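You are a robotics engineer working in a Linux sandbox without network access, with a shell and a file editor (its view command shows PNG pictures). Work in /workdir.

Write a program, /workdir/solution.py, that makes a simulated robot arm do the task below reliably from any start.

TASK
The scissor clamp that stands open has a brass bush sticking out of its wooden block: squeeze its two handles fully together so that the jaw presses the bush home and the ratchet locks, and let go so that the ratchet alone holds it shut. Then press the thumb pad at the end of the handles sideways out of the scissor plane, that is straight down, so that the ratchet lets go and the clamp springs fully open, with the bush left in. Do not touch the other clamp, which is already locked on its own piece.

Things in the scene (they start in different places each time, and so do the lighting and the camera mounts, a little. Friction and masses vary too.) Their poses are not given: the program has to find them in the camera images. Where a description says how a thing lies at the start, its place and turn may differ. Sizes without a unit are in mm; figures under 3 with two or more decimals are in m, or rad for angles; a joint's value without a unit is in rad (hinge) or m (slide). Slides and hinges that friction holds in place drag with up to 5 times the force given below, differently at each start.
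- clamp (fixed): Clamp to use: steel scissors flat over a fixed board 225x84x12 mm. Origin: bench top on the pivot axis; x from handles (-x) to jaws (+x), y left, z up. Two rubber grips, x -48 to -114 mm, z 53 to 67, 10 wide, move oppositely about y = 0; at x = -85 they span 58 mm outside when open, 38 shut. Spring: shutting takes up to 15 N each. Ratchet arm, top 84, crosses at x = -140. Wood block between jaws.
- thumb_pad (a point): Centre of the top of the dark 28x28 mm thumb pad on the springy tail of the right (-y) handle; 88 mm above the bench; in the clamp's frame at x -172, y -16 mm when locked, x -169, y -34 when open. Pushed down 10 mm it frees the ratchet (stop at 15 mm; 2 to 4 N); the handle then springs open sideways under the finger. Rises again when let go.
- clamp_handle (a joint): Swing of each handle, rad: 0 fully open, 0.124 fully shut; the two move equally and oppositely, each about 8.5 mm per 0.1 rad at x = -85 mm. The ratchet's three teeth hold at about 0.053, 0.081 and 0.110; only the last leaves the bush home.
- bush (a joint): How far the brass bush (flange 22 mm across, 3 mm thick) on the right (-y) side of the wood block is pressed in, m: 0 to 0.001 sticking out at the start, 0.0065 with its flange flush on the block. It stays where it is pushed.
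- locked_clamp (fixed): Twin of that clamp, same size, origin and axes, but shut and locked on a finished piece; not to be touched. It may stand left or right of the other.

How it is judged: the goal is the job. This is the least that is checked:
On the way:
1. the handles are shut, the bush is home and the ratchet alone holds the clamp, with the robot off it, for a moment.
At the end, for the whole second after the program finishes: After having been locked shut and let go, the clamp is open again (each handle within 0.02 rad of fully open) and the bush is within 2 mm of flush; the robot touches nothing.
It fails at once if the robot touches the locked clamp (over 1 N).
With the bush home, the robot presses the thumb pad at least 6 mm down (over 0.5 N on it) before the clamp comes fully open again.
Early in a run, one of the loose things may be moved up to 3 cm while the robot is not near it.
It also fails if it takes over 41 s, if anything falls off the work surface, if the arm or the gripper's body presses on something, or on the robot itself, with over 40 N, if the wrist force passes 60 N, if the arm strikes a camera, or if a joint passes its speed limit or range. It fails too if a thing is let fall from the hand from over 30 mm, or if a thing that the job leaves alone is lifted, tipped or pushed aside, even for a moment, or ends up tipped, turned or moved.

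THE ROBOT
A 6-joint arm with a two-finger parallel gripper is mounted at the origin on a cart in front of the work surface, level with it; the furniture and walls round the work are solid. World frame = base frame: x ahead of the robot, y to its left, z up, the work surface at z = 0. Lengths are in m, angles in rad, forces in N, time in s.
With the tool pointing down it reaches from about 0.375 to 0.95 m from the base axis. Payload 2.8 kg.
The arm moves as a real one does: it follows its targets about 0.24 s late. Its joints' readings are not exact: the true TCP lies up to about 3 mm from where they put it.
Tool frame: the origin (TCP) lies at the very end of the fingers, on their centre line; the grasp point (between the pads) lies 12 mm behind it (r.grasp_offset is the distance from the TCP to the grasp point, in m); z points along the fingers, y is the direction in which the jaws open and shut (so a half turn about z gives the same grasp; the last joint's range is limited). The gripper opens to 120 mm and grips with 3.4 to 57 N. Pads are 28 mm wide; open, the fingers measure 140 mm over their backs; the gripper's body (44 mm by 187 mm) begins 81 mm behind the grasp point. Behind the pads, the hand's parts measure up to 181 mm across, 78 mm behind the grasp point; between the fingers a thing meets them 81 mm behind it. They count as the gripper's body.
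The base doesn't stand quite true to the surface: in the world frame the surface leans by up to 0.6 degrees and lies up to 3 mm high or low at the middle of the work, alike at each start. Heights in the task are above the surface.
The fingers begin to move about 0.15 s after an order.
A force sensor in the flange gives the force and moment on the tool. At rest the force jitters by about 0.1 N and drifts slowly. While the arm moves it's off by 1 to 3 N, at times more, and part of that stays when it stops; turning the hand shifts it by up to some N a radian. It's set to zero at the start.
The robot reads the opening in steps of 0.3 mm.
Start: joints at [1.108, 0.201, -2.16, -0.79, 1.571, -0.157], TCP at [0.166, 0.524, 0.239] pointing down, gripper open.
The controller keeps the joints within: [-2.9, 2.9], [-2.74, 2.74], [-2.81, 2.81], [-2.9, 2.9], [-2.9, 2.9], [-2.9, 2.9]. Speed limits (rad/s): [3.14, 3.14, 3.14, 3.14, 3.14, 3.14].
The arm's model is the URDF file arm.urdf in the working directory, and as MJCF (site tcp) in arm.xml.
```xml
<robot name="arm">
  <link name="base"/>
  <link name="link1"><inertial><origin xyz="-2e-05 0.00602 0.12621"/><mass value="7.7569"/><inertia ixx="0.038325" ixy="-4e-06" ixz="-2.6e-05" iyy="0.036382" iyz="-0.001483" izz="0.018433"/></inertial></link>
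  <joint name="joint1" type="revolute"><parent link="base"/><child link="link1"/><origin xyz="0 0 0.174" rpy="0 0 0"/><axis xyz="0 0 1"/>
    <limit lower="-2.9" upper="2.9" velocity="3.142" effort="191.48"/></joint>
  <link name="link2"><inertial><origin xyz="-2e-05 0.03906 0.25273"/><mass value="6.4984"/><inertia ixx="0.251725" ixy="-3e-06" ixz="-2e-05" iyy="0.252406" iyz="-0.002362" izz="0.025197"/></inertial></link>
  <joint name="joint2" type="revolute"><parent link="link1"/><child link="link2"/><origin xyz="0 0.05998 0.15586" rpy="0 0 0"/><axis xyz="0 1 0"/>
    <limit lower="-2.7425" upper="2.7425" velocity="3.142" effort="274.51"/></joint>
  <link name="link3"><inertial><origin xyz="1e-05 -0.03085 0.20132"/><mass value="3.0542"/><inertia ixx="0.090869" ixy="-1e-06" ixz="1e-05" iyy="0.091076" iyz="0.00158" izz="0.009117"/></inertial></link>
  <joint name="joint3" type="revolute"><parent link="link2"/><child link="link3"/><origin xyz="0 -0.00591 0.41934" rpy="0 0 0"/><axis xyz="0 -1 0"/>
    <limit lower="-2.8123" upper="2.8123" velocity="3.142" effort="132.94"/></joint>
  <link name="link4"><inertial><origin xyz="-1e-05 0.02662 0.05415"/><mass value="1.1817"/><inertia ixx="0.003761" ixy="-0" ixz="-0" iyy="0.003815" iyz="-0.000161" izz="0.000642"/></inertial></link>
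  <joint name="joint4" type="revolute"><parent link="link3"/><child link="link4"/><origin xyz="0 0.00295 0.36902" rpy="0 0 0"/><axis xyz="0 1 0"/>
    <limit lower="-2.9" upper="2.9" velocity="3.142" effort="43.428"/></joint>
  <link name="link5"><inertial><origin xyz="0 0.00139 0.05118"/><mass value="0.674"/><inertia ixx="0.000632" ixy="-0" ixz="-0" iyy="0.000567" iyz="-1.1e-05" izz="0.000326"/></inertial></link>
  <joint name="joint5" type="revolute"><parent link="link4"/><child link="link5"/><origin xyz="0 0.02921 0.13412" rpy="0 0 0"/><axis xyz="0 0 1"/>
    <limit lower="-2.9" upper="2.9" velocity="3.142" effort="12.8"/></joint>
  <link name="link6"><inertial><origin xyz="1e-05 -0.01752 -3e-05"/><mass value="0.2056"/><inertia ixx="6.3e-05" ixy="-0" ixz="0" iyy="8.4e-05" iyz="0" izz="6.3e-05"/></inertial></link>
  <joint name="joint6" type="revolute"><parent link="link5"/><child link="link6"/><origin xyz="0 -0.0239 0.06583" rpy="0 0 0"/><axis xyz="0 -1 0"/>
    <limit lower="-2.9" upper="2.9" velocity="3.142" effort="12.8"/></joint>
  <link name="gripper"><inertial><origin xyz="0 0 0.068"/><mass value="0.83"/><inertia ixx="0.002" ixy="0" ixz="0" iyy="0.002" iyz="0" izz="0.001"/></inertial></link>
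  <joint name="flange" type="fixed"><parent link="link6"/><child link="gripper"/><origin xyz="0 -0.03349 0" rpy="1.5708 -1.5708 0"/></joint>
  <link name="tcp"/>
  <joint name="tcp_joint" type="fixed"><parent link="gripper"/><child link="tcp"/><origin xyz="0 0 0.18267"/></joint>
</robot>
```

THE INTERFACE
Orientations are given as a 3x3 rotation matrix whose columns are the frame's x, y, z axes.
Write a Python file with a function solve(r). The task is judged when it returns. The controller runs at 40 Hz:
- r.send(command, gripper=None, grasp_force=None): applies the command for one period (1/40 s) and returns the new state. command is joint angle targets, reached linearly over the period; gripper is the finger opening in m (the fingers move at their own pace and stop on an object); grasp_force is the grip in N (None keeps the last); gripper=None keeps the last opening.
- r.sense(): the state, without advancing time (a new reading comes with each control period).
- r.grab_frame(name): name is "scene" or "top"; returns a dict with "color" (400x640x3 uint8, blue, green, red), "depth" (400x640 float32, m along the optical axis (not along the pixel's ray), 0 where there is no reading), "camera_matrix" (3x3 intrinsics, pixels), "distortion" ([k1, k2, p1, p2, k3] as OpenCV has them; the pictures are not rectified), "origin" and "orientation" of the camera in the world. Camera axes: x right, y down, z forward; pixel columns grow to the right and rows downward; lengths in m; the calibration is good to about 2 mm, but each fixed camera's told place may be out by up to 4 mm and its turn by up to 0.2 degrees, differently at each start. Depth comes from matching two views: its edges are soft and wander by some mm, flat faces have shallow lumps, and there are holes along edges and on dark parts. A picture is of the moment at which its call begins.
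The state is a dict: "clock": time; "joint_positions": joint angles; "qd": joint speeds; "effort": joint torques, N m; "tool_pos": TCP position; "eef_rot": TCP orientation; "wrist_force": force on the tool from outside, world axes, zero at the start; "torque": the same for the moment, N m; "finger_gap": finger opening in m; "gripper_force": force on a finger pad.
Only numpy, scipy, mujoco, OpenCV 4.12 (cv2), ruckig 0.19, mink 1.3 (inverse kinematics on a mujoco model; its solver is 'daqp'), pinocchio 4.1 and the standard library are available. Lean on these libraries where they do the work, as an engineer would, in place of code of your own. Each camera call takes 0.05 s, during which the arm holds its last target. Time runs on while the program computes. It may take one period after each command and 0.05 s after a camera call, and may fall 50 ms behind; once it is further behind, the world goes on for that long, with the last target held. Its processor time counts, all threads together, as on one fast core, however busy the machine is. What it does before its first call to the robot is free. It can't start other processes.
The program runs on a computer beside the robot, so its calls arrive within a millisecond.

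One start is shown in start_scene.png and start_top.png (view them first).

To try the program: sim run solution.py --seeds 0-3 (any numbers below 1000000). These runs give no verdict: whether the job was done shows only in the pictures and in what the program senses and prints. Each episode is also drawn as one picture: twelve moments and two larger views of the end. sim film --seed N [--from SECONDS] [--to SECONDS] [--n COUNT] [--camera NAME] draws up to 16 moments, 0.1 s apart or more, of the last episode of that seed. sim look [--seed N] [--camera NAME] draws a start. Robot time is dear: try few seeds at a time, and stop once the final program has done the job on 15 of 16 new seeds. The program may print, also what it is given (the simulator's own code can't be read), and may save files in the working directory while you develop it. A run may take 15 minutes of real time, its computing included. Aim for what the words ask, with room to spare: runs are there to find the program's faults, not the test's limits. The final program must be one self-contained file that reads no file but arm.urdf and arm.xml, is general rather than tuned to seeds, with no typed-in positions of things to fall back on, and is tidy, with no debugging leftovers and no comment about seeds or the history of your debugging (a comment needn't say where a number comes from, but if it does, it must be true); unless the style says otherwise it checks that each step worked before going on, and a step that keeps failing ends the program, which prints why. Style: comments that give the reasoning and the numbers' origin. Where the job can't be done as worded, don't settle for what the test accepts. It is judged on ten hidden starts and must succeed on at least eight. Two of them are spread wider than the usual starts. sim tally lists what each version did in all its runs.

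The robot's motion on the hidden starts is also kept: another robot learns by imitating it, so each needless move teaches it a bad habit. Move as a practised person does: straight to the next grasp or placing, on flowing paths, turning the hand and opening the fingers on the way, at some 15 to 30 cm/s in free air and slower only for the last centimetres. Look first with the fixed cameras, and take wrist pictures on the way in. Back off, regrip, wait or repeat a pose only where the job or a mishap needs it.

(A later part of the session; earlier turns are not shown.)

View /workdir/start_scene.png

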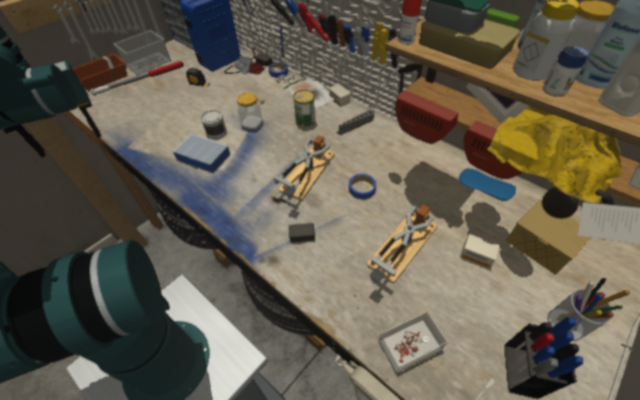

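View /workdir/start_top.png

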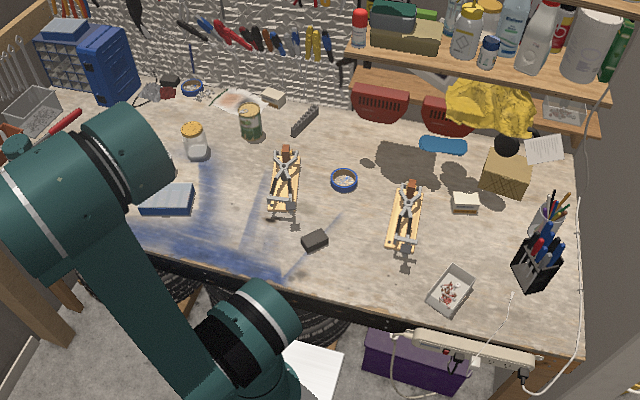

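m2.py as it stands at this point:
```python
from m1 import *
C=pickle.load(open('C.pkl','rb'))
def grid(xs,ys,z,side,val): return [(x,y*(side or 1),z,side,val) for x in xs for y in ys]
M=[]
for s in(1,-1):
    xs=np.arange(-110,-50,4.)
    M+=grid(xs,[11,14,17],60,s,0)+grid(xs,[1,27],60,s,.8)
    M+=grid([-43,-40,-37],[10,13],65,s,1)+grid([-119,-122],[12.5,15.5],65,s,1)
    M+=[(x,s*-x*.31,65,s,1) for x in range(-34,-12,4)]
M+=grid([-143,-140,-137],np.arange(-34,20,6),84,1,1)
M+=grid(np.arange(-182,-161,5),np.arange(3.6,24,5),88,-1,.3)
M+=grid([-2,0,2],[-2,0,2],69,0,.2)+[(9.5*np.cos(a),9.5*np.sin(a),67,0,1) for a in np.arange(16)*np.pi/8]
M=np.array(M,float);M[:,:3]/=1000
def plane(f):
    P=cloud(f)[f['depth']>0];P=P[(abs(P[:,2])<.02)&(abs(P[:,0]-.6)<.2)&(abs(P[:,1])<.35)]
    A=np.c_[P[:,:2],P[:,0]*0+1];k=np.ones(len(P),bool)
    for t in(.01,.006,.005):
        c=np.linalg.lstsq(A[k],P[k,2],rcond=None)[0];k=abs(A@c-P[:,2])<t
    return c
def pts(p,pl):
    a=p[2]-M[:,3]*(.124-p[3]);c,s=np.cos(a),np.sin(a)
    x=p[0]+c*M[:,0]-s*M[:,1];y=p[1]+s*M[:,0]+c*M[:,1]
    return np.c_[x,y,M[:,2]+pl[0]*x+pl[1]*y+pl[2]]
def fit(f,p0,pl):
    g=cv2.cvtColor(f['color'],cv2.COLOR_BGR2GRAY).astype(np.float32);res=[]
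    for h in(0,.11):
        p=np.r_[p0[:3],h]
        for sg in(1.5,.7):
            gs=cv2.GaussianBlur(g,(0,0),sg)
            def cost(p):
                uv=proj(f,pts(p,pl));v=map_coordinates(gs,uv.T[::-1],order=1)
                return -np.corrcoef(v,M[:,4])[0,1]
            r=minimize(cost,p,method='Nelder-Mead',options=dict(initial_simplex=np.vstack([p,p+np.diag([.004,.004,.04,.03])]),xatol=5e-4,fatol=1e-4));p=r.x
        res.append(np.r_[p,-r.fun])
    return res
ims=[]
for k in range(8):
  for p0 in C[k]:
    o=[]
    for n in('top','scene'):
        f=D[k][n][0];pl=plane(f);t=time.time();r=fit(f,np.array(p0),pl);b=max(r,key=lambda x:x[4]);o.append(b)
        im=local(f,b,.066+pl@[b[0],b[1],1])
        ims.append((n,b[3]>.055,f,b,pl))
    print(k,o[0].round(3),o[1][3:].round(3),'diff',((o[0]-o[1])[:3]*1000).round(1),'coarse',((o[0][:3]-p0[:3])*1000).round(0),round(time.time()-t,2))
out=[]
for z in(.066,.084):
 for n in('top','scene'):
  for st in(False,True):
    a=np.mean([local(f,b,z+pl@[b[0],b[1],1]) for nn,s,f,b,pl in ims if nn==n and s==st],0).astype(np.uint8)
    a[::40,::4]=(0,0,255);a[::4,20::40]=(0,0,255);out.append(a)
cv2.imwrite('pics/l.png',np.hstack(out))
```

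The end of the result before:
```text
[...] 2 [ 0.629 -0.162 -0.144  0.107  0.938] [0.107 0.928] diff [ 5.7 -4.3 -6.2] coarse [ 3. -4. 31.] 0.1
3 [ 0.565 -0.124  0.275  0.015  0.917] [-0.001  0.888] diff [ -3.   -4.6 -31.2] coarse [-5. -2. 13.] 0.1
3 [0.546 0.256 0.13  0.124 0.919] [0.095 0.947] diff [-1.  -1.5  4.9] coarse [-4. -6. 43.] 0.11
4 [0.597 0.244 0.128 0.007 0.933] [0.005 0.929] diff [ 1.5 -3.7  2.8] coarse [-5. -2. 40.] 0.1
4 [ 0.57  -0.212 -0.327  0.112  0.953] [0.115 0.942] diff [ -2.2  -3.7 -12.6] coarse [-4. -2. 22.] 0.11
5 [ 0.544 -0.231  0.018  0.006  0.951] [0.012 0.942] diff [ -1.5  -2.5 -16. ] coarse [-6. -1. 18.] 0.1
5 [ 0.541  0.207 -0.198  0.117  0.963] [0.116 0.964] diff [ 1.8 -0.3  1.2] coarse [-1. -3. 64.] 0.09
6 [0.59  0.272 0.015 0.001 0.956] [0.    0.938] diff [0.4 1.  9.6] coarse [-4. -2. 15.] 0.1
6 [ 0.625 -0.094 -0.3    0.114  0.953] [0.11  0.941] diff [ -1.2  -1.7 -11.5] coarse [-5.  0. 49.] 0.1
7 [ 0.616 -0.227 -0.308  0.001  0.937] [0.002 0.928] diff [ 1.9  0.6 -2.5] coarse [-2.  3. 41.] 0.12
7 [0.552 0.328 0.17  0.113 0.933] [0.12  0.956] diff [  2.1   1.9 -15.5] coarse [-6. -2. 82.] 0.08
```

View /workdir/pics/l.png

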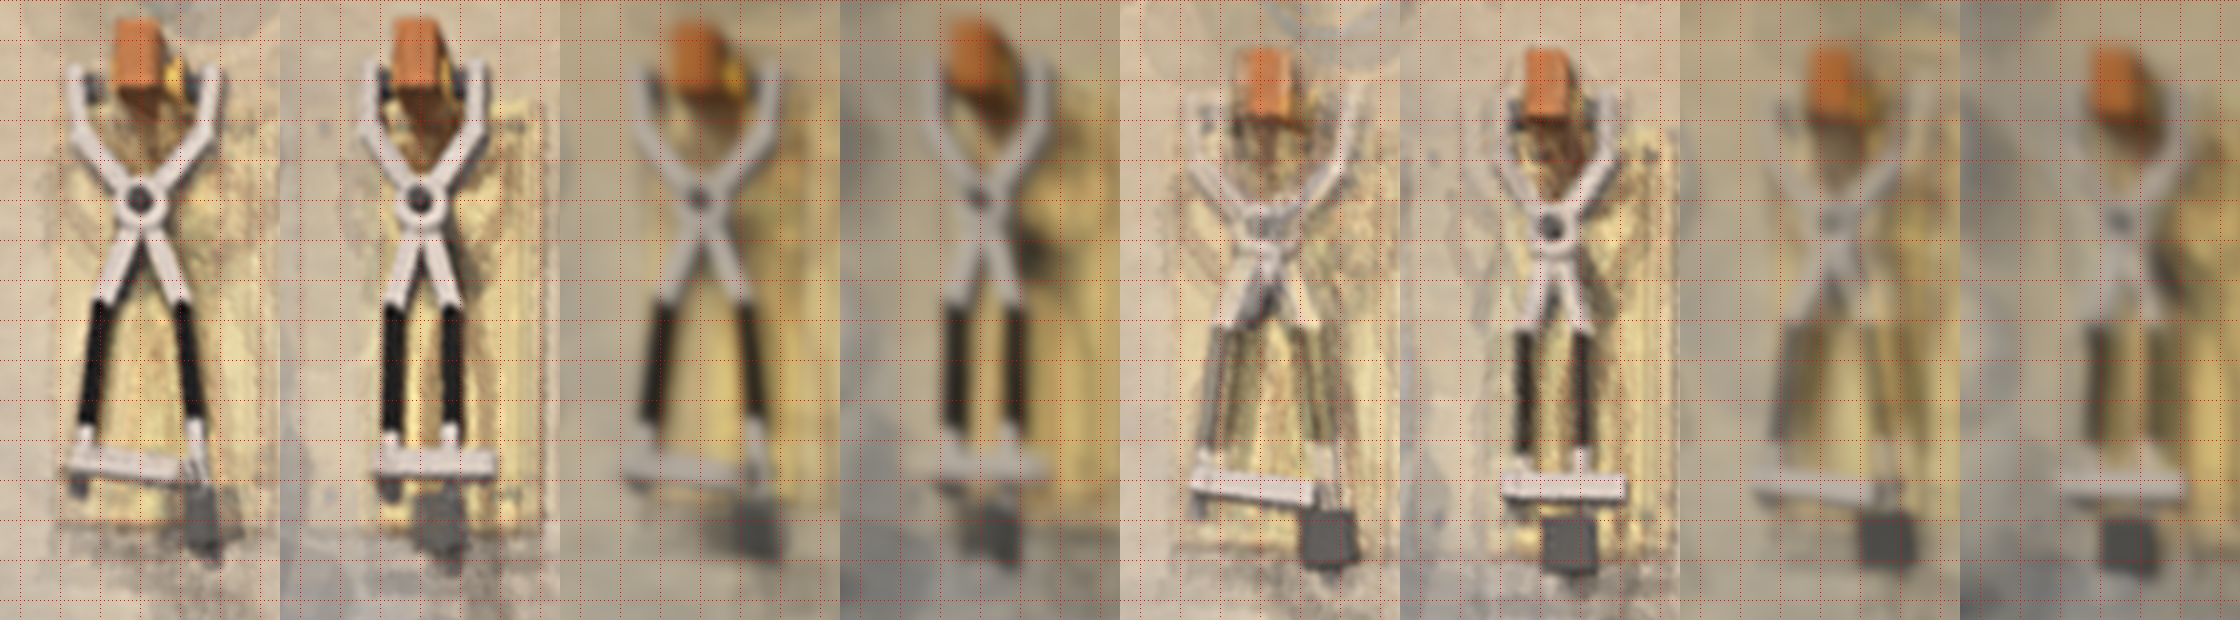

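```bash
cd /workdir; cat > solution.py <<'E'
"""Squeeze the open scissor clamp until its ratchet locks, let go, then release it at the thumb pad.

Depth from the two fixed cameras finds the clamps and colour gives their pose and handle angle.
That leaves some mm of error (cameras 4 mm and 0.2 degrees, arm 3 mm), which touch takes out: the
hand centres itself on the handles as it squeezes, and feels for the thumb pad's release.
Lengths are in m unless marked; figures marked "task" are from the task description.
"""
from dataclasses import dataclass

import cv2
import mink
import mujoco
import numpy as np
import ruckig
from scipy.interpolate import BPoly
from scipy.ndimage import map_coordinates
from scipy.optimize import minimize
from scipy.spatial.transform import Rotation, Slerp

DT = 1 / 40
CAMERAS = ("top", "scene")

# The clamp, in its own frame (task).
SHUT, LOCKED = 0.124, 0.110         # handle angles, rad: fully shut, and on the last tooth
GRIP_X, GRIP_Z = -0.085, 0.060      # where the handles' span is given; the grips' mid height
SPAN_SHUT = 0.038
PAD_X, PAD_Z = -0.172, 0.088
PAD_Y_LOCKED, PAD_Y_OPEN = -0.016, -0.034


class Failure(Exception):
    """A step that could not be made to work."""


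# ---------------------------------------------------------------- seeing

@dataclass
class Clamp:
    origin: np.ndarray      # bench top on the pivot axis, world frame
    yaw: float
    handle: float           # rad, 0 = open
    match: float            # correlation of the model with the picture

    def axis(self, index):
        return Rotation.from_euler("z", self.yaw).as_matrix()[:, index]

    def point(self, x, y, z):
        return self.origin + Rotation.from_euler("z", self.yaw).apply([x, y, z])


def shade_model():
    """Points on the shut clamp as rows (x, y, z, lever, brightness).

    lever is +1 for the left handle's parts, -1 for the right's and 0 for fixed ones. The grips and
    pad are from the task; the steel parts and the brightnesses were read off the camera pictures.
    """
    def patch(xs, ys, z, lever, brightness):
        return [(x, y * (lever or 1), z, lever, brightness) for x in xs for y in ys]

    rows = []
    along_grip = range(-110, -50, 4)
    for lever in (1, -1):
        rows += patch(along_grip, (11, 14, 17), 60, lever, 0.0)             # black rubber
        rows += patch(along_grip, (1, 27), 60, lever, 0.8)                  # wood seen beside it
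        rows += patch((-43, -40, -37), (10, 13), 65, lever, 1.0)            # steel at both its ends
        rows += patch((-119, -122), (12.5, 15.5), 65, lever, 1.0)
        rows += [(x, -0.31 * x * lever, 65, lever, 1.0) for x in range(-34, -12, 4)]    # shank
    rows += patch((-145, -142, -139), range(-30, 22, 6), 84, 1, 1.0)        # ratchet arm
    rows += patch(range(-182, -161, 5), range(4, 25, 5), 88, -1, 0.3)       # thumb pad
    rows += patch((-2, 0, 2), (-2, 0, 2), 69, 0, 0.2)                       # pivot pin
    rows += [(9.5 * np.cos(a), 9.5 * np.sin(a), 67, 0, 1.0)                 # boss round the pin
             for a in np.arange(16) * np.pi / 8]
    return np.array(rows, float) * [1e-3, 1e-3, 1e-3, 1, 1]


SHADES = shade_model()
# Centre lines of both levers, the ratchet arm and the block, half open, in mm; from the pictures.
SKELETON = ([(-140, 24), (-45, 17), (0, 0), (32, -29), (62, -29)],
            [(-170, -25), (-140, -24), (-45, -17), (0, 0), (32, 29), (62, 29)],
            [(-140, 28), (-140, -30)],
            [(45, 0), (70, 0)])
CELL = 0.004                        # plan-view cell, about one pixel's footprint on the bench
MAP_CORNER = np.array([0.25, -0.60])
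MAP_SHAPE = (180, 300)              # out to x = 0.97 and y = 0.6: the bench within the arm's reach
GOOD_MATCH = 0.75                   # real clamps were seen to correlate at 0.82 to 0.97


class View:
    """One picture from a fixed camera."""

    def __init__(self, frame):
        self.intrinsics = np.array(frame["camera_matrix"], float)
        self.distortion = np.array(frame["distortion"], float)
        self.origin = np.array(frame["origin"], float)
        self.rotation = np.array(frame["orientation"], float)
        self.depth = frame["depth"]
        grey = cv2.cvtColor(frame["color"], cv2.COLOR_BGR2GRAY).astype(np.float32)
        # Strong blur widens the fit's reach, slight blur sharpens its result.
        self.blurred = [cv2.GaussianBlur(grey, (0, 0), sigma) for sigma in (1.5, 0.7)]

    def cloud(self):
        v, u = np.nonzero(self.depth)
        rays = cv2.undistortPoints(np.c_[u, v].astype(float)[:, None],
                                   self.intrinsics, self.distortion)[:, 0]
        points = np.c_[rays, np.ones(len(u))] * self.depth[v, u, None]
        return points @ self.rotation.T + self.origin

    def fit_clamp(self, guess, bench):
        """The clamp that best explains the picture near guess = (x, y, yaw, handle)."""
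        x, y, z, lever, brightness = SHADES.T
        wanted = brightness - brightness.mean()
        wanted /= np.linalg.norm(wanted)

        def mismatch(p, image):
            turn = p[2] - lever * (SHUT - p[3])
            wx = p[0] + np.cos(turn) * x - np.sin(turn) * y
            wy = p[1] + np.sin(turn) * x + np.cos(turn) * y
            world = np.c_[wx, wy, z + bench @ [p[0], p[1], 1]]
            pixels = cv2.projectPoints((world - self.origin) @ self.rotation, np.zeros(3),
                                       np.zeros(3), self.intrinsics, self.distortion)[0][:, 0]
            seen = map_coordinates(image, pixels.T[::-1], order=1)
            seen -= seen.mean()
            return -(seen @ wanted) / (np.linalg.norm(seen) + 1e-6)

        p = np.array(guess, float)
        for image in self.blurred:
            simplex = np.vstack([p, p + np.diag([CELL, CELL, 0.04, 0.03])])
            result = minimize(mismatch, p, (image,), "Nelder-Mead",
                              options={"initial_simplex": simplex, "xatol": 1e-3, "fatol": 3e-4})
            p = result.x
        return Clamp(np.array([p[0], p[1], bench @ [p[0], p[1], 1]]), p[2], p[3], -result.fun)


def bench_plane(cloud):
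    """(a, b, c) of the bench top z = a x + b y + c, as this camera sees it.

    Heights are taken from it, which cancels the vertical part of the camera's own error.
    """
    near = cloud[(np.abs(cloud - [0.6, 0, 0]) < [0.2, 0.35, 0.02]).all(axis=1)][::4]
    terms = np.c_[near[:, :2], np.ones(len(near))]
    on_bench = np.ones(len(near), bool)
    for tolerance in (0.010, 0.006, 0.005):         # sheds the boards and other flat things
        plane = np.linalg.lstsq(terms[on_bench], near[on_bench, 2], rcond=None)[0]
        on_bench = np.abs(terms @ plane - near[:, 2]) < tolerance
    return plane


def clamp_candidates(cloud, count=8):
    """Yield rough (x, y, yaw), best first, of clamp-shaped things at the scissors' height."""
    raised = cloud[(cloud[:, 2] > 0.045) & (cloud[:, 2] < 0.105)]
    cells = np.round((raised[:, :2] - MAP_CORNER) / CELL).astype(int)
    cells = cells[((cells >= 0) & (cells < MAP_SHAPE)).all(axis=1)]
    plan = np.zeros(MAP_SHAPE, np.float32)
    plan[tuple(cells.T)] = 1

    yaws = np.radians(np.arange(-180, 180, 5))
    scores = []
    for yaw in yaws:
        turn = Rotation.from_euler("z", yaw).as_matrix()[:2, :2]
        lines = [np.round(np.array(line) @ turn.T * 1e-3 / CELL + 50)[:, ::-1].astype(np.int32)
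                 for line in SKELETON]
        # Reward points on the skeleton and penalise a band round it, so bulky things score low.
        template = np.zeros((101, 101), np.float32)
        for weight, width in ((-0.5, 13), (0, 7), (1, 3)):
            cv2.polylines(template, lines, False, weight, width)
        scores.append(cv2.filter2D(plan, -1, template / (template > 0).sum(),
                                   borderType=cv2.BORDER_CONSTANT))
    best, best_yaw = np.max(scores, axis=0), yaws[np.argmax(scores, axis=0)]
    for _ in range(count):
        i, j = np.unravel_index(best.argmax(), MAP_SHAPE)
        yield (*(MAP_CORNER + CELL * np.array([i, j])), best_yaw[i, j])
        cv2.circle(best, (int(j), int(i)), 15, -1, -1)      # 6 cm: two pivots cannot be nearer


def find_open_clamp(r):
    """Pose of the clamp that stands open, averaged over the cameras that see it well."""
    views = [View(r.grab_frame(name)) for name in CAMERAS]
    clouds = [view.cloud() for view in views]
    benches = [bench_plane(cloud) for cloud in clouds]
    for rough in clamp_candidates(np.vstack(clouds)):
        # Starting from both open and locked keeps the fit from prejudging which one this is.
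        fits = [max((view.fit_clamp((*rough, handle), bench) for handle in (0, LOCKED)),
                    key=lambda fit: fit.match) for view, bench in zip(views, benches)]
        fits = [fit for fit in fits if fit.match > GOOD_MATCH]
        if fits and all(fit.handle < LOCKED / 2 for fit in fits):
            # Position errors are each camera's own and average out; yaw depends on the fit.
            weights = [(1 - fit.match) ** -2 for fit in fits]
            return Clamp(np.mean([fit.origin for fit in fits], axis=0),
                         np.average([fit.yaw for fit in fits], weights=weights),
                         np.average([fit.handle for fit in fits], weights=weights),
                         max(fit.match for fit in fits))
    return None


# ---------------------------------------------------------------- moving

class Arm:
    """Streams TCP poses to the robot. pos and rot are the last pose ordered."""

    def __init__(self, r, model):
        self.r = r
        self.config = mink.Configuration(model)
        self.task = mink.FrameTask("tcp", "site", position_cost=1.0, orientation_cost=0.3)
        self.limits = [mink.ConfigurationLimit(model, min_distance_from_limits=0.02)]
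        self.state = r.sense()
        self.config.update(np.array(self.state["joint_positions"]))
        pose = self.config.get_transform_frame_to_world("tcp", "site")
        self.pos, self.rot = pose.translation(), pose.rotation().as_matrix()

    def step(self, pos=None, rot=None, gap=None, grip=None):
        self.pos = self.pos if pos is None else pos
        self.rot = self.rot if rot is None else rot
        self.task.set_target(mink.SE3.from_rotation_and_translation(
            mink.SO3.from_matrix(self.rot), self.pos))
        for _ in range(2):
            velocity = mink.solve_ik(self.config, [self.task], DT, "daqp", 1e-6, limits=self.limits)
            self.config.integrate_inplace(velocity, DT)
        self.state = self.r.send(self.config.q, gripper=gap, grasp_force=grip)

    def path(self, points, rot, speed, end_speed=0.0):
        """Yield (pos, rot) for each period along the Bezier curve from here through control points.

        The curve is laid in cylinder coordinates, so it swings round the base and keeps in reach.
        """
        x, y, z = np.array([self.pos, *points]).T
        u = np.linspace(0, 1, 400)
        radius, bearing, height = BPoly(np.c_[np.hypot(x, y), np.arctan2(y, x), z][:, None], [0, 1])(u).T
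        curve = np.c_[radius * np.cos(bearing), radius * np.sin(bearing), height]
        arc = np.r_[0, np.cumsum(np.linalg.norm(np.diff(curve, axis=0), axis=1))]

        order, timing = ruckig.InputParameter(1), ruckig.Trajectory(1)
        order.current_position, order.target_position = [0.0], [arc[-1]]
        order.target_velocity = [end_speed]
        order.max_velocity, order.max_acceleration, order.max_jerk = [speed], [0.6], [3.0]
        ruckig.Ruckig(1).calculate(order, timing)
        turn = Slerp([0, 1], Rotation.from_matrix([self.rot, rot]))
        periods = int(np.ceil(timing.duration / DT))
        for t in np.linspace(0, timing.duration, periods + 1)[1:]:
            s = timing.at_time(t)[0][0]
            share = np.clip(s / (0.8 * arc[-1]), 0, 1)      # done turning before the final descent
            yield (np.array([np.interp(s, arc, c) for c in curve.T]),
                   turn(share * share * (3 - 2 * share)).as_matrix())


def solve(r):
    model = mujoco.MjModel.from_xml_path("arm.xml")
    arm = Arm(r, model)
    c = find_open_clamp(r)
    print(c, r.sense()['clock'])
    y = c.axis(1) * -1
    R = np.c_[np.cross(y, [0, 0, -1]), y, [0, 0, -1]]
    g = c.point(GRIP_X, 0, GRIP_Z - r.grasp_offset)
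    top = np.r_[g[:2], 0.22]
    r.mark('go', c)
    for p, q in arm.path([top, top, g], R, 0.28): arm.step(p, q, 0.09, 50)
    r.mark('settle')
    for i in range(24): arm.step()
    r.mark('close')
    f0 = arm.state['wrist_force']
    gap = 0.09
    for i in range(130):
        gap = max(gap - 0.025 * DT, 0.02)
        f = (arm.state['wrist_force'] - f0) @ c.axis(1)
        arm.step(arm.pos + c.axis(1) * f * 0.0003 * DT, gap=gap)
    r.mark('open')
    c.origin = c.origin + arm.pos - g
    for i in range(50): arm.step(gap=0.034 + i * 0.0006)
    r.mark('hop')
    pad = c.point(PAD_X, -0.022, PAD_Z + 0.010)
    for p, q in arm.path([arm.pos + [0, 0, .08], arm.pos + [0, 0, .08], pad + [0, 0, .04], pad], R, 0.2):
        arm.step(p, q, gap=0.0 if arm.state['tool_pos'][2] > 0.09 else None, grip=10)
    for i in range(20): arm.step(gap=0)
    r.mark('press')
    f0 = arm.state['wrist_force']
    for i in range(90):
        arm.step(arm.pos - [0, 0, 0.012 * DT])
        if arm.state['wrist_force'][2] - f0[2] > 8: break
    for i in range(20): arm.step()
    r.mark('lift')
    for p, q in arm.path([arm.pos + [0, 0, .07]], R, 0.15): arm.step(p, q)
    for i in range(12): arm.step()
E
cat > mk.sh <<'E'
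#!/bin/bash
# builds dev.py = solution.py + logging proxy
cat ${1:-solution.py} > dev.py
cat >> dev.py <<'P'

_solve=solve
class _R:
    def __init__(s,r): s.r=r; s.log=[]; s.marks=[]; s.frames=[]
    def __getattr__(s,k): return getattr(s.r,k)
    def mark(s,*a): s.marks.append((len(s.log),a[0],[dict(x.__dict__) for x in a[1:]]))
    def grab_frame(s,n):
        f=s.r.grab_frame(n); s.frames.append((n,len(s.log),f)); return f
    def send(s,q,gripper=None,grasp_force=None):
        st=s.r.send(q,gripper=gripper,grasp_force=grasp_force); s.log.append((np.array(q),gripper,st)); return st
def solve(r):
    import pickle,time,os
    R=_R(r)
    try: _solve(R)
    finally:
        for n in CAMERAS: R.grab_frame(n)
        p='logs/%d_%d.pkl'%(time.time(),os.getpid()); pickle.dump((R.log,R.marks,R.frames),open(p,'wb')); print(p)
P
E
chmod +x mk.sh; mkdir -p logs; ./mk.sh
cat > show.py <<'E'
import sys,pickle,numpy as np,mujoco
m=mujoco.MjModel.from_xml_path('arm.xml');d=mujoco.MjData(m)
log,marks,fr=pickle.load(open(sys.argv[1],'rb'));st=int(sys.argv[2]);t0=float(sys.argv[3]) if len(sys.argv)>3 else 0;t1=float(sys.argv[4]) if len(sys.argv)>4 else 99
import solution as S
class F:
    def grab_frame(s,n): return [f for k,i,f in fr if k==n][0]
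c=S.find_open_clamp(F());R=np.c_[c.axis(0),c.axis(1),c.axis(2)]
mk={i:n for i,n,_ in marks}
np.set_printoptions(precision=1,suppress=True,floatmode='fixed')
for i,(q,g,s) in enumerate(log):
    if i in mk: print('--',mk[i])
    if i%st or not t0<s['clock']<t1: continue
    d.qpos[:]=q;mujoco.mj_kinematics(m,d)
    print('%.2f'%s['clock'],(d.site_xpos[0]-c.origin)@R*1e3,(s['tool_pos']-c.origin)@R*1e3,'F',s['wrist_force']@R,'g',None if g is None else round(g*1e3,1),'%.1f %.1f'%(s['finger_gap']*1e3,s['gripper_force']))
E
sim run dev.py --seeds 0-0; python show.py $(ls -t logs/*|head -1) 3
```

```text
seed 0: ran (15.66 s, 0.36 s of it while the program computed)
  peaks (forces smoothed over 0.04 s; joint_speed as a share of its limit): {'wrist_N': 26.98, 'joint_speed': 0.27}
  printed:
    Clamp(origin=array([0.61486098, 0.17982759, 0.00250064]), yaw=np.float64(-0.3409422861771646), handle=np.float64(-0.0029018915885851335), match=np.float64(0.9547705384074578)) 0.4583
    logs/1799216293_1150.pkl
seed 0 drawn, picture: /workdir/pics/film_9_0.png
1 run
-- go
0.48 [-539.2  170.2  231.9] [-539.3  170.2  232.0] F [-0.1 -0.6 -0.3] g 90.0 120.1 0.0
0.56 [-538.7  170.2  231.9] [-539.3  170.3  232.1] F [-0.4 -0.6  0.1] g 90.0 120.1 0.0
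0.63 [-536.6  170.4  231.9] [-539.3  170.2  232.0] F [-0.2 -0.5 -0.2] g 90.0 118.0 0.0
0.71 [-531.5  170.8  231.7] [-539.3  170.3  232.1] F [-0.3 -0.5 -0.1] g 90.0 102.4 0.0
0.78 [-523.1  171.4  231.5] [-539.1  170.2  232.0] F [-1.6 -0.1 -0.0] g 90.0 92.4 0.0
0.86 [-511.4  172.1  231.1] [-536.0  170.4  232.1] F [-0.2 -0.5  0.2] g 90.0 90.6 0.0
0.93 [-496.2  172.5  230.7] [-530.3  170.5  232.0] F [-1.2 -0.1 -0.8] g 90.0 90.0 0.0
1.01 [-477.9  172.5  230.1] [-521.5  170.6  232.1] F [-0.8  0.4 -0.3] g 90.0 90.0 0.0
1.08 [-457.7  171.8  229.5] [-509.8  170.5  232.0] F [-1.3  0.6  0.1] g 90.0 90.0 0.0
1.16 [-436.9  170.2  228.9] [-495.2  170.2  231.5] F [-0.6  0.2  0.3] g 90.0 90.0 0.0
1.23 [-416.0  167.9  228.2] [-478.3  169.7  230.5] F [-0.3  0.3 -0.4] g 90.0 90.0 0.0
1.31 [-395.3  164.7  227.5] [-459.7  168.8  229.8] F [-1.1  0.5 -0.4] g 90.0 90.0 0.0
1.38 [-374.7  160.8  226.8] [-440.1  167.3  229.1] F [ 0.9  1.8 -0.2] g 90.0 90.0 0.0
1.46 [-354.2  156.1  226.0] [-419.9  165.3  228.5] F [ 1.7  0.2 -0.6] g 90.0 90.0 0.0
1.53 [-334.0  150.7  225.1] [-399.6  162.4  227.8] F [ 0.9  0.5 -0.4] g 90.0 90.0 0.0
1.61 [-313.9  144.4  224.2] [-379.2  158.6  227.0] F [2.5 1.0 0.4] g 90.0 90.0 0.0
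1.68 [-294.2  137.5  223.2] [-358.9  154.1  226.3] F [ 3.1 -0.3 -0.1] g 90.0 90.0 0.0
1.76 [-274.7  129.8  222.0] [-338.7  148.9  225.4] F [ 3.8  0.1 -0.8] g 90.0 90.0 0.0
1.83 [-255.5  121.4  220.7] [-318.8  142.8  224.5] F [ 4.5 -0.4 -0.1] g 90.0 90.0 0.0
1.91 [-236.7  112.2  219.1] [-299.0  136.0  223.4] F [ 5.9 -1.2 -0.0] g 90.0 90.0 0.0
1.98 [-218.2  102.4  217.3] [-279.6  128.5  222.3] F [ 6.3 -1.9 -0.1] g 90.0 90.0 0.0
2.06 [-200.1   92.0  215.1] [-260.4  120.3  221.0] F [ 6.6 -2.2  0.0] g 90.0 90.0 0.0
2.13 [-182.5   80.9  212.4] [-241.6  111.4  219.4] F [ 6.9 -2.5  0.5] g 90.0 90.0 0.0
2.21 [-165.4   69.2  209.0] [-223.1  101.8  217.6] F [ 6.0 -3.8  0.2] g 90.0 90.0 0.0
2.28 [-148.9   57.0  204.6] [-205.0   91.5  215.4] F [ 8.4 -2.4  0.5] g 90.0 90.0 0.0
2.36 [-133.1   44.5  198.7] [-187.4   80.7  212.6] F [ 7.4 -4.3 -0.2] g 90.0 90.0 0.0
2.43 [-118.4   32.0  190.4] [-170.0   69.5  209.4] F [ 8.5 -4.6 -0.3] g 90.0 90.0 0.0
2.51 [-105.6   20.3  178.7] [-152.9   58.2  205.5] F [ 8.1 -6.5 -0.1] g 90.0 90.0 0.0
2.58 [-95.9  11.0 162.7] [-136.1   47.1  200.4] F [ 8.6 -5.8  0.6] g 90.0 90.0 0.0
2.66 [-90.0   5.1 143.5] [-119.8   36.7  193.5] F [ 9.1 -6.0  1.3] g 90.0 90.0 0.0
2.73 [-87.0   2.0 123.1] [-106.9   26.4  181.9] F [ 9.7 -6.1  0.1] g 90.0 90.0 0.0
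2.81 [-85.7   0.7 103.5] [-97.6  17.7 166.2] F [ 9.4 -7.1  0.4] g 90.0 90.0 0.0
2.88 [-85.2   0.2  86.2] [-90.8  11.5 148.5] F [ 9.8 -7.5  0.9] g 90.0 90.0 0.0
2.96 [-85.0   0.0  72.2] [-86.6   7.3 129.7] F [ 9.0 -7.0  0.7] g 90.0 90.0 0.0
3.03 [-85.0   0.0  61.5] [-84.2   4.7 111.4] F [ 9.8 -7.0  1.0] g 90.0 90.0 0.0
3.11 [-85.0   0.0  54.2] [-83.0   3.1  94.9] F [ 9.4 -5.9 -0.2] g 90.0 90.0 0.0
3.18 [-85.0   0.0  50.2] [-82.4   2.2  81.0] F [ 9.1 -7.3 -0.3] g 90.0 90.0 0.0
3.26 [-85.0   0.0  48.7] [-82.5   1.5  69.9] F [ 9.2 -6.3  0.0] g 90.0 90.0 0.0
3.33 [-85.0   0.0  48.5] [-82.8   0.9  61.8] F [ 9.0 -6.9 -0.4] g 90.0 90.0 0.0
-- settle
3.41 [-85.0   0.0  48.5] [-82.8   0.9  56.8] F [ 8.3 -7.0  0.1] g None 90.0 0.0
3.48 [-85.0   0.0  48.5] [-82.9   0.9  53.7] F [ 8.4 -6.4  0.4] g None 90.0 0.0
3.56 [-85.0  -0.0  48.5] [-83.0   0.8  52.1] F [ 9.0 -6.7  0.4] g None 90.0 0.0
3.63 [-85.0  -0.0  48.5] [-83.7   0.4  50.7] F [ 8.8 -7.1 -0.5] g None 90.0 0.0
3.71 [-85.0  -0.0  48.5] [-84.0   0.2  49.9] F [ 9.0 -6.8  0.0] g None 90.0 0.0
3.78 [-85.0  -0.0  48.5] [-84.2   0.1  49.5] F [ 9.1 -7.0  0.2] g None 90.0 0.0
3.86 [-85.0  -0.0  48.5] [-84.4  -0.0  49.2] F [ 9.0 -7.0  0.4] g None 90.0 0.0
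3.93 [-85.0  -0.0  48.5] [-84.5  -0.1  48.9] F [ 8.7 -6.8  0.0] g None 90.0 0.0
-- close
4.01 [-85.0  -0.0  48.5] [-84.6  -0.2  48.8] F [ 8.9 -6.5  0.3] g 88.1 90.0 0.0
4.08 [-85.0   0.0  48.5] [-84.6  -0.2  48.7] F [ 8.8 -6.7  0.3] g 86.2 90.0 0.0
4.16 [-85.0   0.0  48.5] [-84.7  -0.2  48.6] F [ 8.9 -6.8  0.5] g 84.4 88.8 0.0
4.23 [-85.0   0.0  48.5] [-84.7  -0.2  48.6] F [ 9.0 -6.6  0.3] g 82.5 87.2 0.0
4.31 [-85.0   0.0  48.5] [-84.7  -0.2  48.6] F [ 9.1 -6.5  0.1] g 80.6 85.1 0.0
4.38 [-85.0   0.0  48.5] [-84.7  -0.3  48.5] F [ 9.0 -6.7  0.2] g 78.7 83.3 0.0
4.46 [-85.0   0.0  48.5] [-84.7  -0.3  48.5] F [ 8.9 -6.6  0.3] g 76.9 81.5 0.0
4.53 [-85.0   0.0  48.5] [-84.7  -0.3  48.5] F [ 8.8 -6.5  0.1] g 75.0 79.6 0.0
4.61 [-85.0   0.0  48.5] [-84.7  -0.3  48.5] F [ 8.8 -6.6  0.3] g 73.1 77.8 0.0
4.68 [-85.0   0.0  48.5] [-84.7  -0.3  48.5] F [ 8.7 -6.7  0.5] g 71.2 76.0 0.0
4.76 [-85.0   0.1  48.5] [-84.7  -0.3  48.5] F [ 8.9 -6.6  0.1] g 69.4 74.2 0.0
4.83 [-85.0   0.1  48.5] [-84.7  -0.3  48.5] F [ 8.9 -6.6  0.3] g 67.5 72.0 0.0
4.91 [-85.0   0.1  48.5] [-84.7  -0.3  48.5] F [ 9.1 -6.5  0.1] g 65.6 70.2 0.0
4.98 [-85.0   0.1  48.5] [-84.7  -0.3  48.5] F [ 8.9 -6.5  0.1] g 63.7 68.4 0.0
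5.06 [-85.0   0.1  48.5] [-84.8  -0.1  48.5] F [ 9.4 -5.6 -0.5] g 61.9 66.6 0.6
5.13 [-85.0   0.1  48.5] [-84.9   0.6  48.6] F [10.4 -2.7 -2.9] g 60.0 64.8 2.2
5.21 [-85.0   0.2  48.5] [-85.1   0.7  48.5] F [ 9.7 -2.7 -2.2] g 58.1 62.9 2.3
5.28 [-85.0   0.3  48.5] [-85.3   0.9  48.5] F [ 9.3 -2.0 -2.0] g 56.2 61.1 2.5
5.36 [-85.0   0.4  48.5] [-85.5   1.1  48.5] F [ 8.5 -1.3 -1.7] g 54.4 59.0 2.7
5.43 [-85.0   0.6  48.5] [-85.6   1.6  48.5] F [ 9.5  1.0 -4.1] g 52.5 57.2 4.0
5.51 [-85.0   0.8  48.5] [-85.7   2.3  48.5] F [10.9  4.3 -6.0] g 50.6 55.3 9.0
5.58 [-85.0   1.0  48.5] [-85.9   2.3  48.5] F [ 9.5  3.8 -4.6] g 48.7 53.5 12.4
5.66 [-85.0   1.2  48.5] [-86.1   2.3  48.4] F [ 7.7  2.9 -2.5] g 46.9 52.0 15.5
5.73 [-85.0   1.4  48.5] [-86.3   2.4  48.3] F [5.3 1.1 0.4] g 45.0 49.9 11.2
5.81 [-85.0   1.6  48.5] [-86.6   2.4  48.3] F [ 5.9  1.0 -0.6] g 43.1 48.0 13.7
5.88 [-85.0   1.8  48.5] [-86.8   2.4  48.3] F [ 4.6 -0.9  1.7] g 41.2 46.2 17.9
5.96 [-85.0   1.9  48.5] [-86.9   2.4  48.2] F [ 4.2 -1.6  1.8] g 39.4 44.4 12.7
6.03 [-85.0   2.0  48.5] [-87.1   2.4  48.2] F [ 3.1 -2.5  3.0] g 37.5 42.6 16.4
6.11 [-85.0   2.1  48.5] [-87.3   2.4  48.2] F [ 1.1 -4.0  5.1] g 35.6 40.7 18.2
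6.18 [-85.0   2.2  48.5] [-87.4   2.3  48.1] F [ 1.6 -3.5  4.5] g 33.7 38.6 6.5
6.26 [-85.0   2.3  48.5] [-87.5   2.3  48.1] F [ 0.4 -4.6  5.5] g 31.9 36.8 16.8
6.33 [-85.0   2.3  48.5] [-87.6   2.4  48.1] F [ 0.0 -4.5  5.7] g 30.0 35.6 48.1
6.41 [-85.0   2.4  48.5] [-87.6   2.4  48.1] F [ 0.1 -4.5  5.8] g 28.1 35.3 50.0
6.48 [-85.0   2.4  48.5] [-87.6   2.4  48.1] F [ 0.0 -4.6  5.9] g 26.2 35.3 50.0
6.56 [-85.0   2.5  48.5] [-87.6   2.4  48.1] F [ 0.3 -4.9  5.8] g 24.4 35.3 50.0
6.63 [-85.0   2.5  48.5] [-87.6   2.4  48.1] F [ 0.2 -4.7  6.0] g 22.5 35.3 50.0
6.71 [-85.0   2.5  48.5] [-87.6   2.4  48.1] F [ 0.3 -4.8  5.6] g 20.6 35.3 50.0
6.78 [-85.0   2.6  48.5] [-87.6   2.4  48.1] F [ 0.4 -4.8  5.8] g 20.0 35.3 50.0
6.86 [-85.0   2.6  48.5] [-87.6   2.4  48.1] F [ 0.4 -5.0  5.6] g 20.0 35.3 50.0
6.93 [-85.0   2.7  48.5] [-87.6   2.4  48.1] F [ 0.7 -4.9  5.7] g 20.0 35.3 50.0
7.01 [-85.0   2.7  48.5] [-87.6   2.4  48.1] F [ 0.8 -5.1  5.7] g 20.0 35.3 50.0
7.08 [-85.0   2.8  48.5] [-87.6   2.4  48.1] F [ 1.0 -5.0  5.4] g 20.0 35.3 50.0
7.16 [-85.0   2.8  48.5] [-87.6   2.4  48.1] F [ 0.8 -5.0  5.6] g 20.0 35.3 50.0
-- open
7.23 [-85.0   2.8  48.5] [-87.6   2.4  48.1] F [ 1.0 -5.0  5.5] g 34.6 35.3 50.0
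7.31 [-85.0   2.8  48.5] [-87.6   2.4  48.1] F [ 1.2 -5.2  5.3] g 36.4 35.3 50.0
7.38 [-85.0   2.8  48.5] [-87.6   2.4  48.1] F [ 1.3 -5.4  5.3] g 38.2 35.3 49.5
7.46 [-85.0   2.8  48.5] [-87.5   2.4  48.1] F [ 1.5 -5.5  4.9] g 40.0 36.5 23.5
7.53 [-85.0   2.8  48.5] [-87.4   2.3  48.0] F [ 3.1 -4.5  3.4] g 41.8 37.7 5.5
7.61 [-85.0   2.8  48.5] [-87.3   2.4  48.0] F [ 5.6 -2.9  0.3] g 43.6 39.2 4.6
7.68 [-85.0   2.8  48.5] [-86.9   1.9  48.1] F [ 6.5 -4.4  1.1] g 45.4 41.0 1.1
7.76 [-85.0   2.8  48.5] [-86.2   1.0  47.8] F [ 8.4 -5.3  0.7] g 47.2 42.9 0.5
7.83 [-85.0   2.8  48.5] [-86.0   0.4  47.6] F [ 9.0 -6.5  0.3] g 49.0 44.7 0.0
7.91 [-85.0   2.8  48.5] [-85.6   0.8  47.8] F [ 8.9 -6.1  0.1] g 50.8 46.2 0.0
7.98 [-85.0   2.8  48.5] [-84.5   1.3  48.5] F [ 9.0 -7.1  0.2] g 52.6 48.0 0.0
8.06 [-85.0   2.8  48.5] [-84.4   1.8  48.6] F [ 9.0 -6.6  0.0] g 54.4 49.9 0.0
8.13 [-85.0   2.8  48.5] [-84.6   2.1  48.6] F [ 9.1 -6.7  0.1] g 56.2 51.7 0.0
8.21 [-85.0   2.8  48.5] [-84.8   2.2  48.4] F [ 8.8 -6.8  0.4] g 58.0 53.5 0.0
8.28 [-85.0   2.8  48.5] [-84.8   2.3  48.5] F [ 8.8 -6.9  0.3] g 59.8 55.3 0.0
8.36 [-85.0   2.8  48.5] [-84.8   2.3  48.4] F [ 8.9 -7.1  0.4] g 61.6 57.2 0.0
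8.43 [-85.0   2.8  48.5] [-84.8   2.4  48.4] F [ 8.8 -7.1  0.5] g 63.4 59.0 0.0
-- hop
8.51 [-85.0   2.8  48.7] [-84.8   2.4  48.4] F [ 8.8 -6.9  0.3] g None 60.8 0.0
8.58 [-85.0   2.8  50.2] [-84.8   2.4  48.4] F [ 8.8 -6.8  0.4] g None 62.6 0.0
8.66 [-85.0   2.8  54.2] [-84.9   2.3  48.3] F [ 8.8 -7.2  0.3] g None 63.2 0.0
8.73 [-85.0   2.8  61.5] [-85.4   2.0  47.8] F [ 9.4 -6.6  0.6] g None 63.2 0.0
8.81 [-85.2   2.8  72.1] [-86.7   1.1  47.5] F [ 8.7 -7.0 -1.4] g None 63.5 0.0
8.88 [-85.9   2.6  85.4] [-85.8   1.8  52.9] F [ 8.7 -6.5 -1.2] g None 63.5 0.0
8.96 [-88.4   2.2  99.9] [-84.4   2.5  62.2] F [ 8.9 -7.7 -0.8] g None 63.5 0.0
9.03 [-94.9   1.0 113.2] [-83.2   3.4  73.8] F [ 9.5 -7.5  0.6] g None 63.5 0.0
9.11 [-106.7   -1.5  121.9] [-83.6   3.9  86.8] F [ 9.2 -7.1 -0.3] g None 63.5 0.0
9.18 [-120.9   -4.7  125.4] [-87.3   3.4  99.7] F [ 9.8 -7.2  0.4] g 0.0 63.5 0.0
9.26 [-135.4   -8.3  125.4] [-94.2   2.3 111.2] F [ 9.8 -6.5  1.1] g 0.0 63.5 0.0
9.33 [-149.3  -12.2  122.7] [-104.4    0.3  119.1] F [10.1 -6.4  0.3] g 0.0 57.2 0.0
9.41 [-160.9  -15.6  117.4] [-117.6   -3.0  122.5] F [ 9.2 -6.8  2.2] g 0.0 39.2 0.0
9.48 [-168.4  -18.0  110.2] [-132.0   -7.2  121.9] F [ 9.0 -6.8  0.3] g 0.0 18.5 0.0
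9.56 [-171.3  -19.0  103.6] [-143.8  -10.2  120.2] F [ 9.1 -6.7  0.7] g 0.0 4.0 0.0
9.63 [-171.9  -19.2   99.7] [-153.9  -13.4  116.3] F [ 9.0 -7.1 -0.8] g 0.0 0.9 0.0
9.71 [-172.0  -19.2   98.2] [-159.5  -14.2  114.3] F [ 8.9 -6.4  0.9] g 0.0 0.6 0.0
9.78 [-172.0  -19.2   98.0] [-163.8  -15.8  109.7] F [ 8.8 -7.1  0.1] g 0.0 0.6 0.0
9.86 [-172.0  -19.2   98.0] [-166.5  -16.9  105.7] F [ 8.6 -6.9  0.5] g 0.0 0.6 0.0
9.93 [-172.0  -19.2   98.0] [-168.5  -17.9  102.6] F [ 8.5 -6.9  0.3] g 0.0 0.6 0.0
10.01 [-172.0  -19.2   98.0] [-169.6  -18.5  100.8] F [ 8.6 -7.0 -0.0] g 0.0 0.6 0.0
10.08 [-172.0  -19.2   98.0] [-170.4  -18.7   99.8] F [ 9.0 -6.2  0.3] g 0.0 0.6 0.0
10.16 [-172.0  -19.2   98.0] [-170.9  -18.9   99.1] F [ 9.2 -6.1  0.6] g 0.0 0.6 0.0
10.23 [-172.0  -19.2   98.0] [-171.3  -19.0   98.7] F [ 9.2 -6.7  0.4] g 0.0 0.6 0.0
-- press
10.31 [-172.0  -19.2   97.7] [-171.5  -19.0   98.5] F [ 9.4 -6.9  0.3] g None 0.6 0.0
10.38 [-172.0  -19.2   96.8] [-171.6  -19.1   98.3] F [ 9.1 -6.8  0.6] g None 0.6 0.0
10.46 [-172.0  -19.2   95.9] [-171.7  -19.1   98.1] F [ 9.3 -6.6  0.6] g None 0.6 0.0
10.53 [-172.0  -19.2   95.0] [-171.8  -19.1   97.5] F [ 9.1 -6.6  0.5] g None 0.6 0.0
10.61 [-172.0  -19.2   94.1] [-171.9  -19.1   96.8] F [ 9.2 -6.8  0.6] g None 0.6 0.0
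10.68 [-172.0  -19.2   93.2] [-171.9  -19.2   95.9] F [ 9.5 -6.6  0.8] g None 0.6 0.0
10.76 [-172.0  -19.2   92.3] [-172.0  -19.2   95.0] F [ 8.8 -7.0  0.9] g None 0.6 0.0
10.83 [-172.0  -19.2   91.4] [-172.0  -19.2   94.2] F [ 8.9 -6.8  0.8] g None 0.6 0.0
10.91 [-172.0  -19.2   90.5] [-172.0  -19.2   93.3] F [ 9.3 -6.5  0.6] g None 0.6 0.0
10.98 [-172.0  -19.2   89.6] [-172.0  -19.2   92.4] F [ 9.2 -6.6  0.3] g None 0.6 0.0
11.06 [-172.0  -19.2   88.7] [-172.0  -19.2   91.5] F [ 9.2 -6.8  0.4] g None 0.6 0.0
11.13 [-172.0  -19.2   87.8] [-172.0  -19.2   90.6] F [ 8.9 -7.2  0.3] g None 0.6 0.0
11.21 [-172.0  -19.2   86.9] [-172.0  -19.2   89.7] F [ 8.7 -6.7  0.0] g None 0.6 0.0
11.28 [-172.0  -19.2   86.0] [-172.0  -19.2   88.8] F [ 8.6 -7.1  0.1] g None 0.6 0.0
11.36 [-172.0  -19.2   85.1] [-172.0  -19.2   87.9] F [ 8.4 -7.0  0.2] g None 0.6 0.0
11.43 [-172.0  -19.2   84.2] [-172.0  -19.2   87.0] F [ 8.8 -6.6  0.1] g None 0.6 0.0
11.51 [-172.0  -19.2   83.3] [-172.1  -19.1   86.1] F [ 7.5 -7.5  1.8] g None 0.6 1.0
11.58 [-172.0  -19.2   82.4] [-172.5  -19.1   85.2] F [ 5.7 -7.9  3.8] g None 0.6 1.8
11.66 [-172.0  -19.2   81.5] [-173.0  -19.1   84.0] F [ 3.9 -8.5  5.4] g None 0.6 2.3
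11.73 [-172.0  -19.2   80.6] [-172.8  -19.0   83.3] F [ 5.1 -7.9  5.0] g None 0.6 2.2
11.81 [-172.0  -19.2   79.7] [-173.0  -18.9   82.3] F [ 4.3 -7.7  4.8] g None 0.6 2.3
11.88 [-172.0  -19.2   78.8] [-173.0  -18.9   81.4] F [ 4.4 -7.8  4.9] g None 0.6 2.3
11.96 [-172.0  -19.2   77.9] [-173.0  -18.9   80.5] F [ 4.7 -7.3  4.9] g None 0.6 2.3
12.03 [-172.0  -19.2   77.0] [-172.9  -18.9   79.6] F [ 5.9 -7.4  3.1] g None 0.6 1.6
12.11 [-172.0  -19.2   76.1] [-173.0  -19.0   78.7] F [ 4.9 -7.5  4.8] g None 0.6 2.0
12.18 [-172.0  -19.2   75.2] [-172.0  -20.1   77.7] F [ 8.0 -8.0  1.5] g None 0.6 1.0
12.26 [-172.0  -19.2   74.3] [-171.8  -19.6   77.2] F [ 8.7 -7.1  2.4] g None 0.6 0.9
12.33 [-172.0  -19.2   73.4] [-172.0  -19.7   76.1] F [ 8.2 -7.3  3.2] g None 0.6 1.2
12.41 [-172.0  -19.2   72.5] [-172.3  -19.8   75.1] F [ 6.8 -8.1  3.2] g None 0.6 1.5
12.48 [-172.0  -19.2   71.6] [-172.5  -19.8   74.1] F [ 6.7 -8.2  5.0] g None 0.6 2.2
12.56 [-172.0  -19.2   71.0] [-172.5  -19.6   73.6] F [ 3.3 -9.8 10.2] g None 0.6 4.8
12.63 [-172.0  -19.2   71.0] [-172.6  -19.3   73.1] F [  0.0 -10.8  15.4] g None 0.6 7.3
12.71 [-172.0  -19.2   71.0] [-172.7  -18.9   72.7] F [ -2.0 -11.4  18.9] g None 0.6 9.1
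12.78 [-172.0  -19.2   71.0] [-172.7  -18.6   72.5] F [ -3.5 -11.2  20.9] g None 0.6 10.0
12.86 [-172.0  -19.2   71.0] [-172.8  -18.5   72.4] F [ -4.2 -11.6  21.9] g None 0.6 10.6
12.93 [-172.0  -19.2   71.0] [-172.8  -18.5   72.4] F [ -4.8 -11.7  22.6] g None 0.6 10.9
13.01 [-172.0  -19.2   71.0] [-172.8  -18.3   72.4] F [ -4.3 -11.7  22.8] g None 0.6 10.9
-- lift
13.08 [-172.0  -19.2   71.1] [-172.8  -18.3   72.3] F [ -4.6 -11.7  23.1] g None 0.6 11.0
13.16 [-172.0  -19.2   72.0] [-172.8  -18.3   72.3] F [ -4.6 -11.8  23.0] g None 0.6 11.1
13.23 [-172.0  -19.2   74.9] [-172.8  -18.3   72.3] F [ -4.6 -11.7  22.9] g None 0.6 11.0
13.31 [-172.0  -19.2   80.9] [-172.8  -18.3   72.3] F [ -4.6 -11.8  22.9] g None 0.6 11.1
13.38 [-172.0  -19.2   89.8] [-172.8  -18.5   72.6] F [ -3.3 -11.2  19.6] g None 0.6 9.7
13.46 [-172.0  -19.2  100.4] [-172.5  -19.8   74.4] F [ 7.0 -7.6  1.9] g None 0.6 1.3
13.53 [-172.0  -19.2  111.6] [-171.9  -19.6   80.3] F [10.1 -5.9  0.3] g None 0.6 0.5
13.61 [-172.0  -19.2  122.2] [-172.7  -19.8   87.7] F [ 8.9 -6.7 -0.8] g None 0.6 0.0
13.68 [-172.0  -19.2  131.1] [-173.0  -20.0   96.9] F [ 9.3 -6.4 -0.1] g None 0.6 0.0
13.76 [-172.0  -19.2  137.1] [-173.7  -20.4  106.4] F [ 9.0 -6.7 -0.3] g None 0.6 0.0
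13.83 [-172.0  -19.2  140.0] [-174.0  -20.7  115.5] F [ 8.3 -7.5 -0.1] g None 0.6 0.0
13.91 [-172.0  -19.2  140.9] [-173.6  -20.3  123.7] F [ 8.8 -7.2  0.5] g None 0.6 0.0
13.98 [-172.0  -19.2  141.0] [-173.7  -20.4  129.5] F [ 8.6 -6.7  0.8] g None 0.6 0.0
14.06 [-172.0  -19.2  141.0] [-173.4  -20.2  133.7] F [ 8.4 -6.2  0.2] g None 0.6 0.0
14.13 [-172.0  -19.2  141.0] [-173.0  -19.9  136.6] F [ 8.8 -6.6 -0.1] g None 0.6 0.0
14.21 [-172.0  -19.2  141.0] [-172.8  -19.8  138.2] F [ 9.0 -6.8  0.1] g None 0.6 0.0
```

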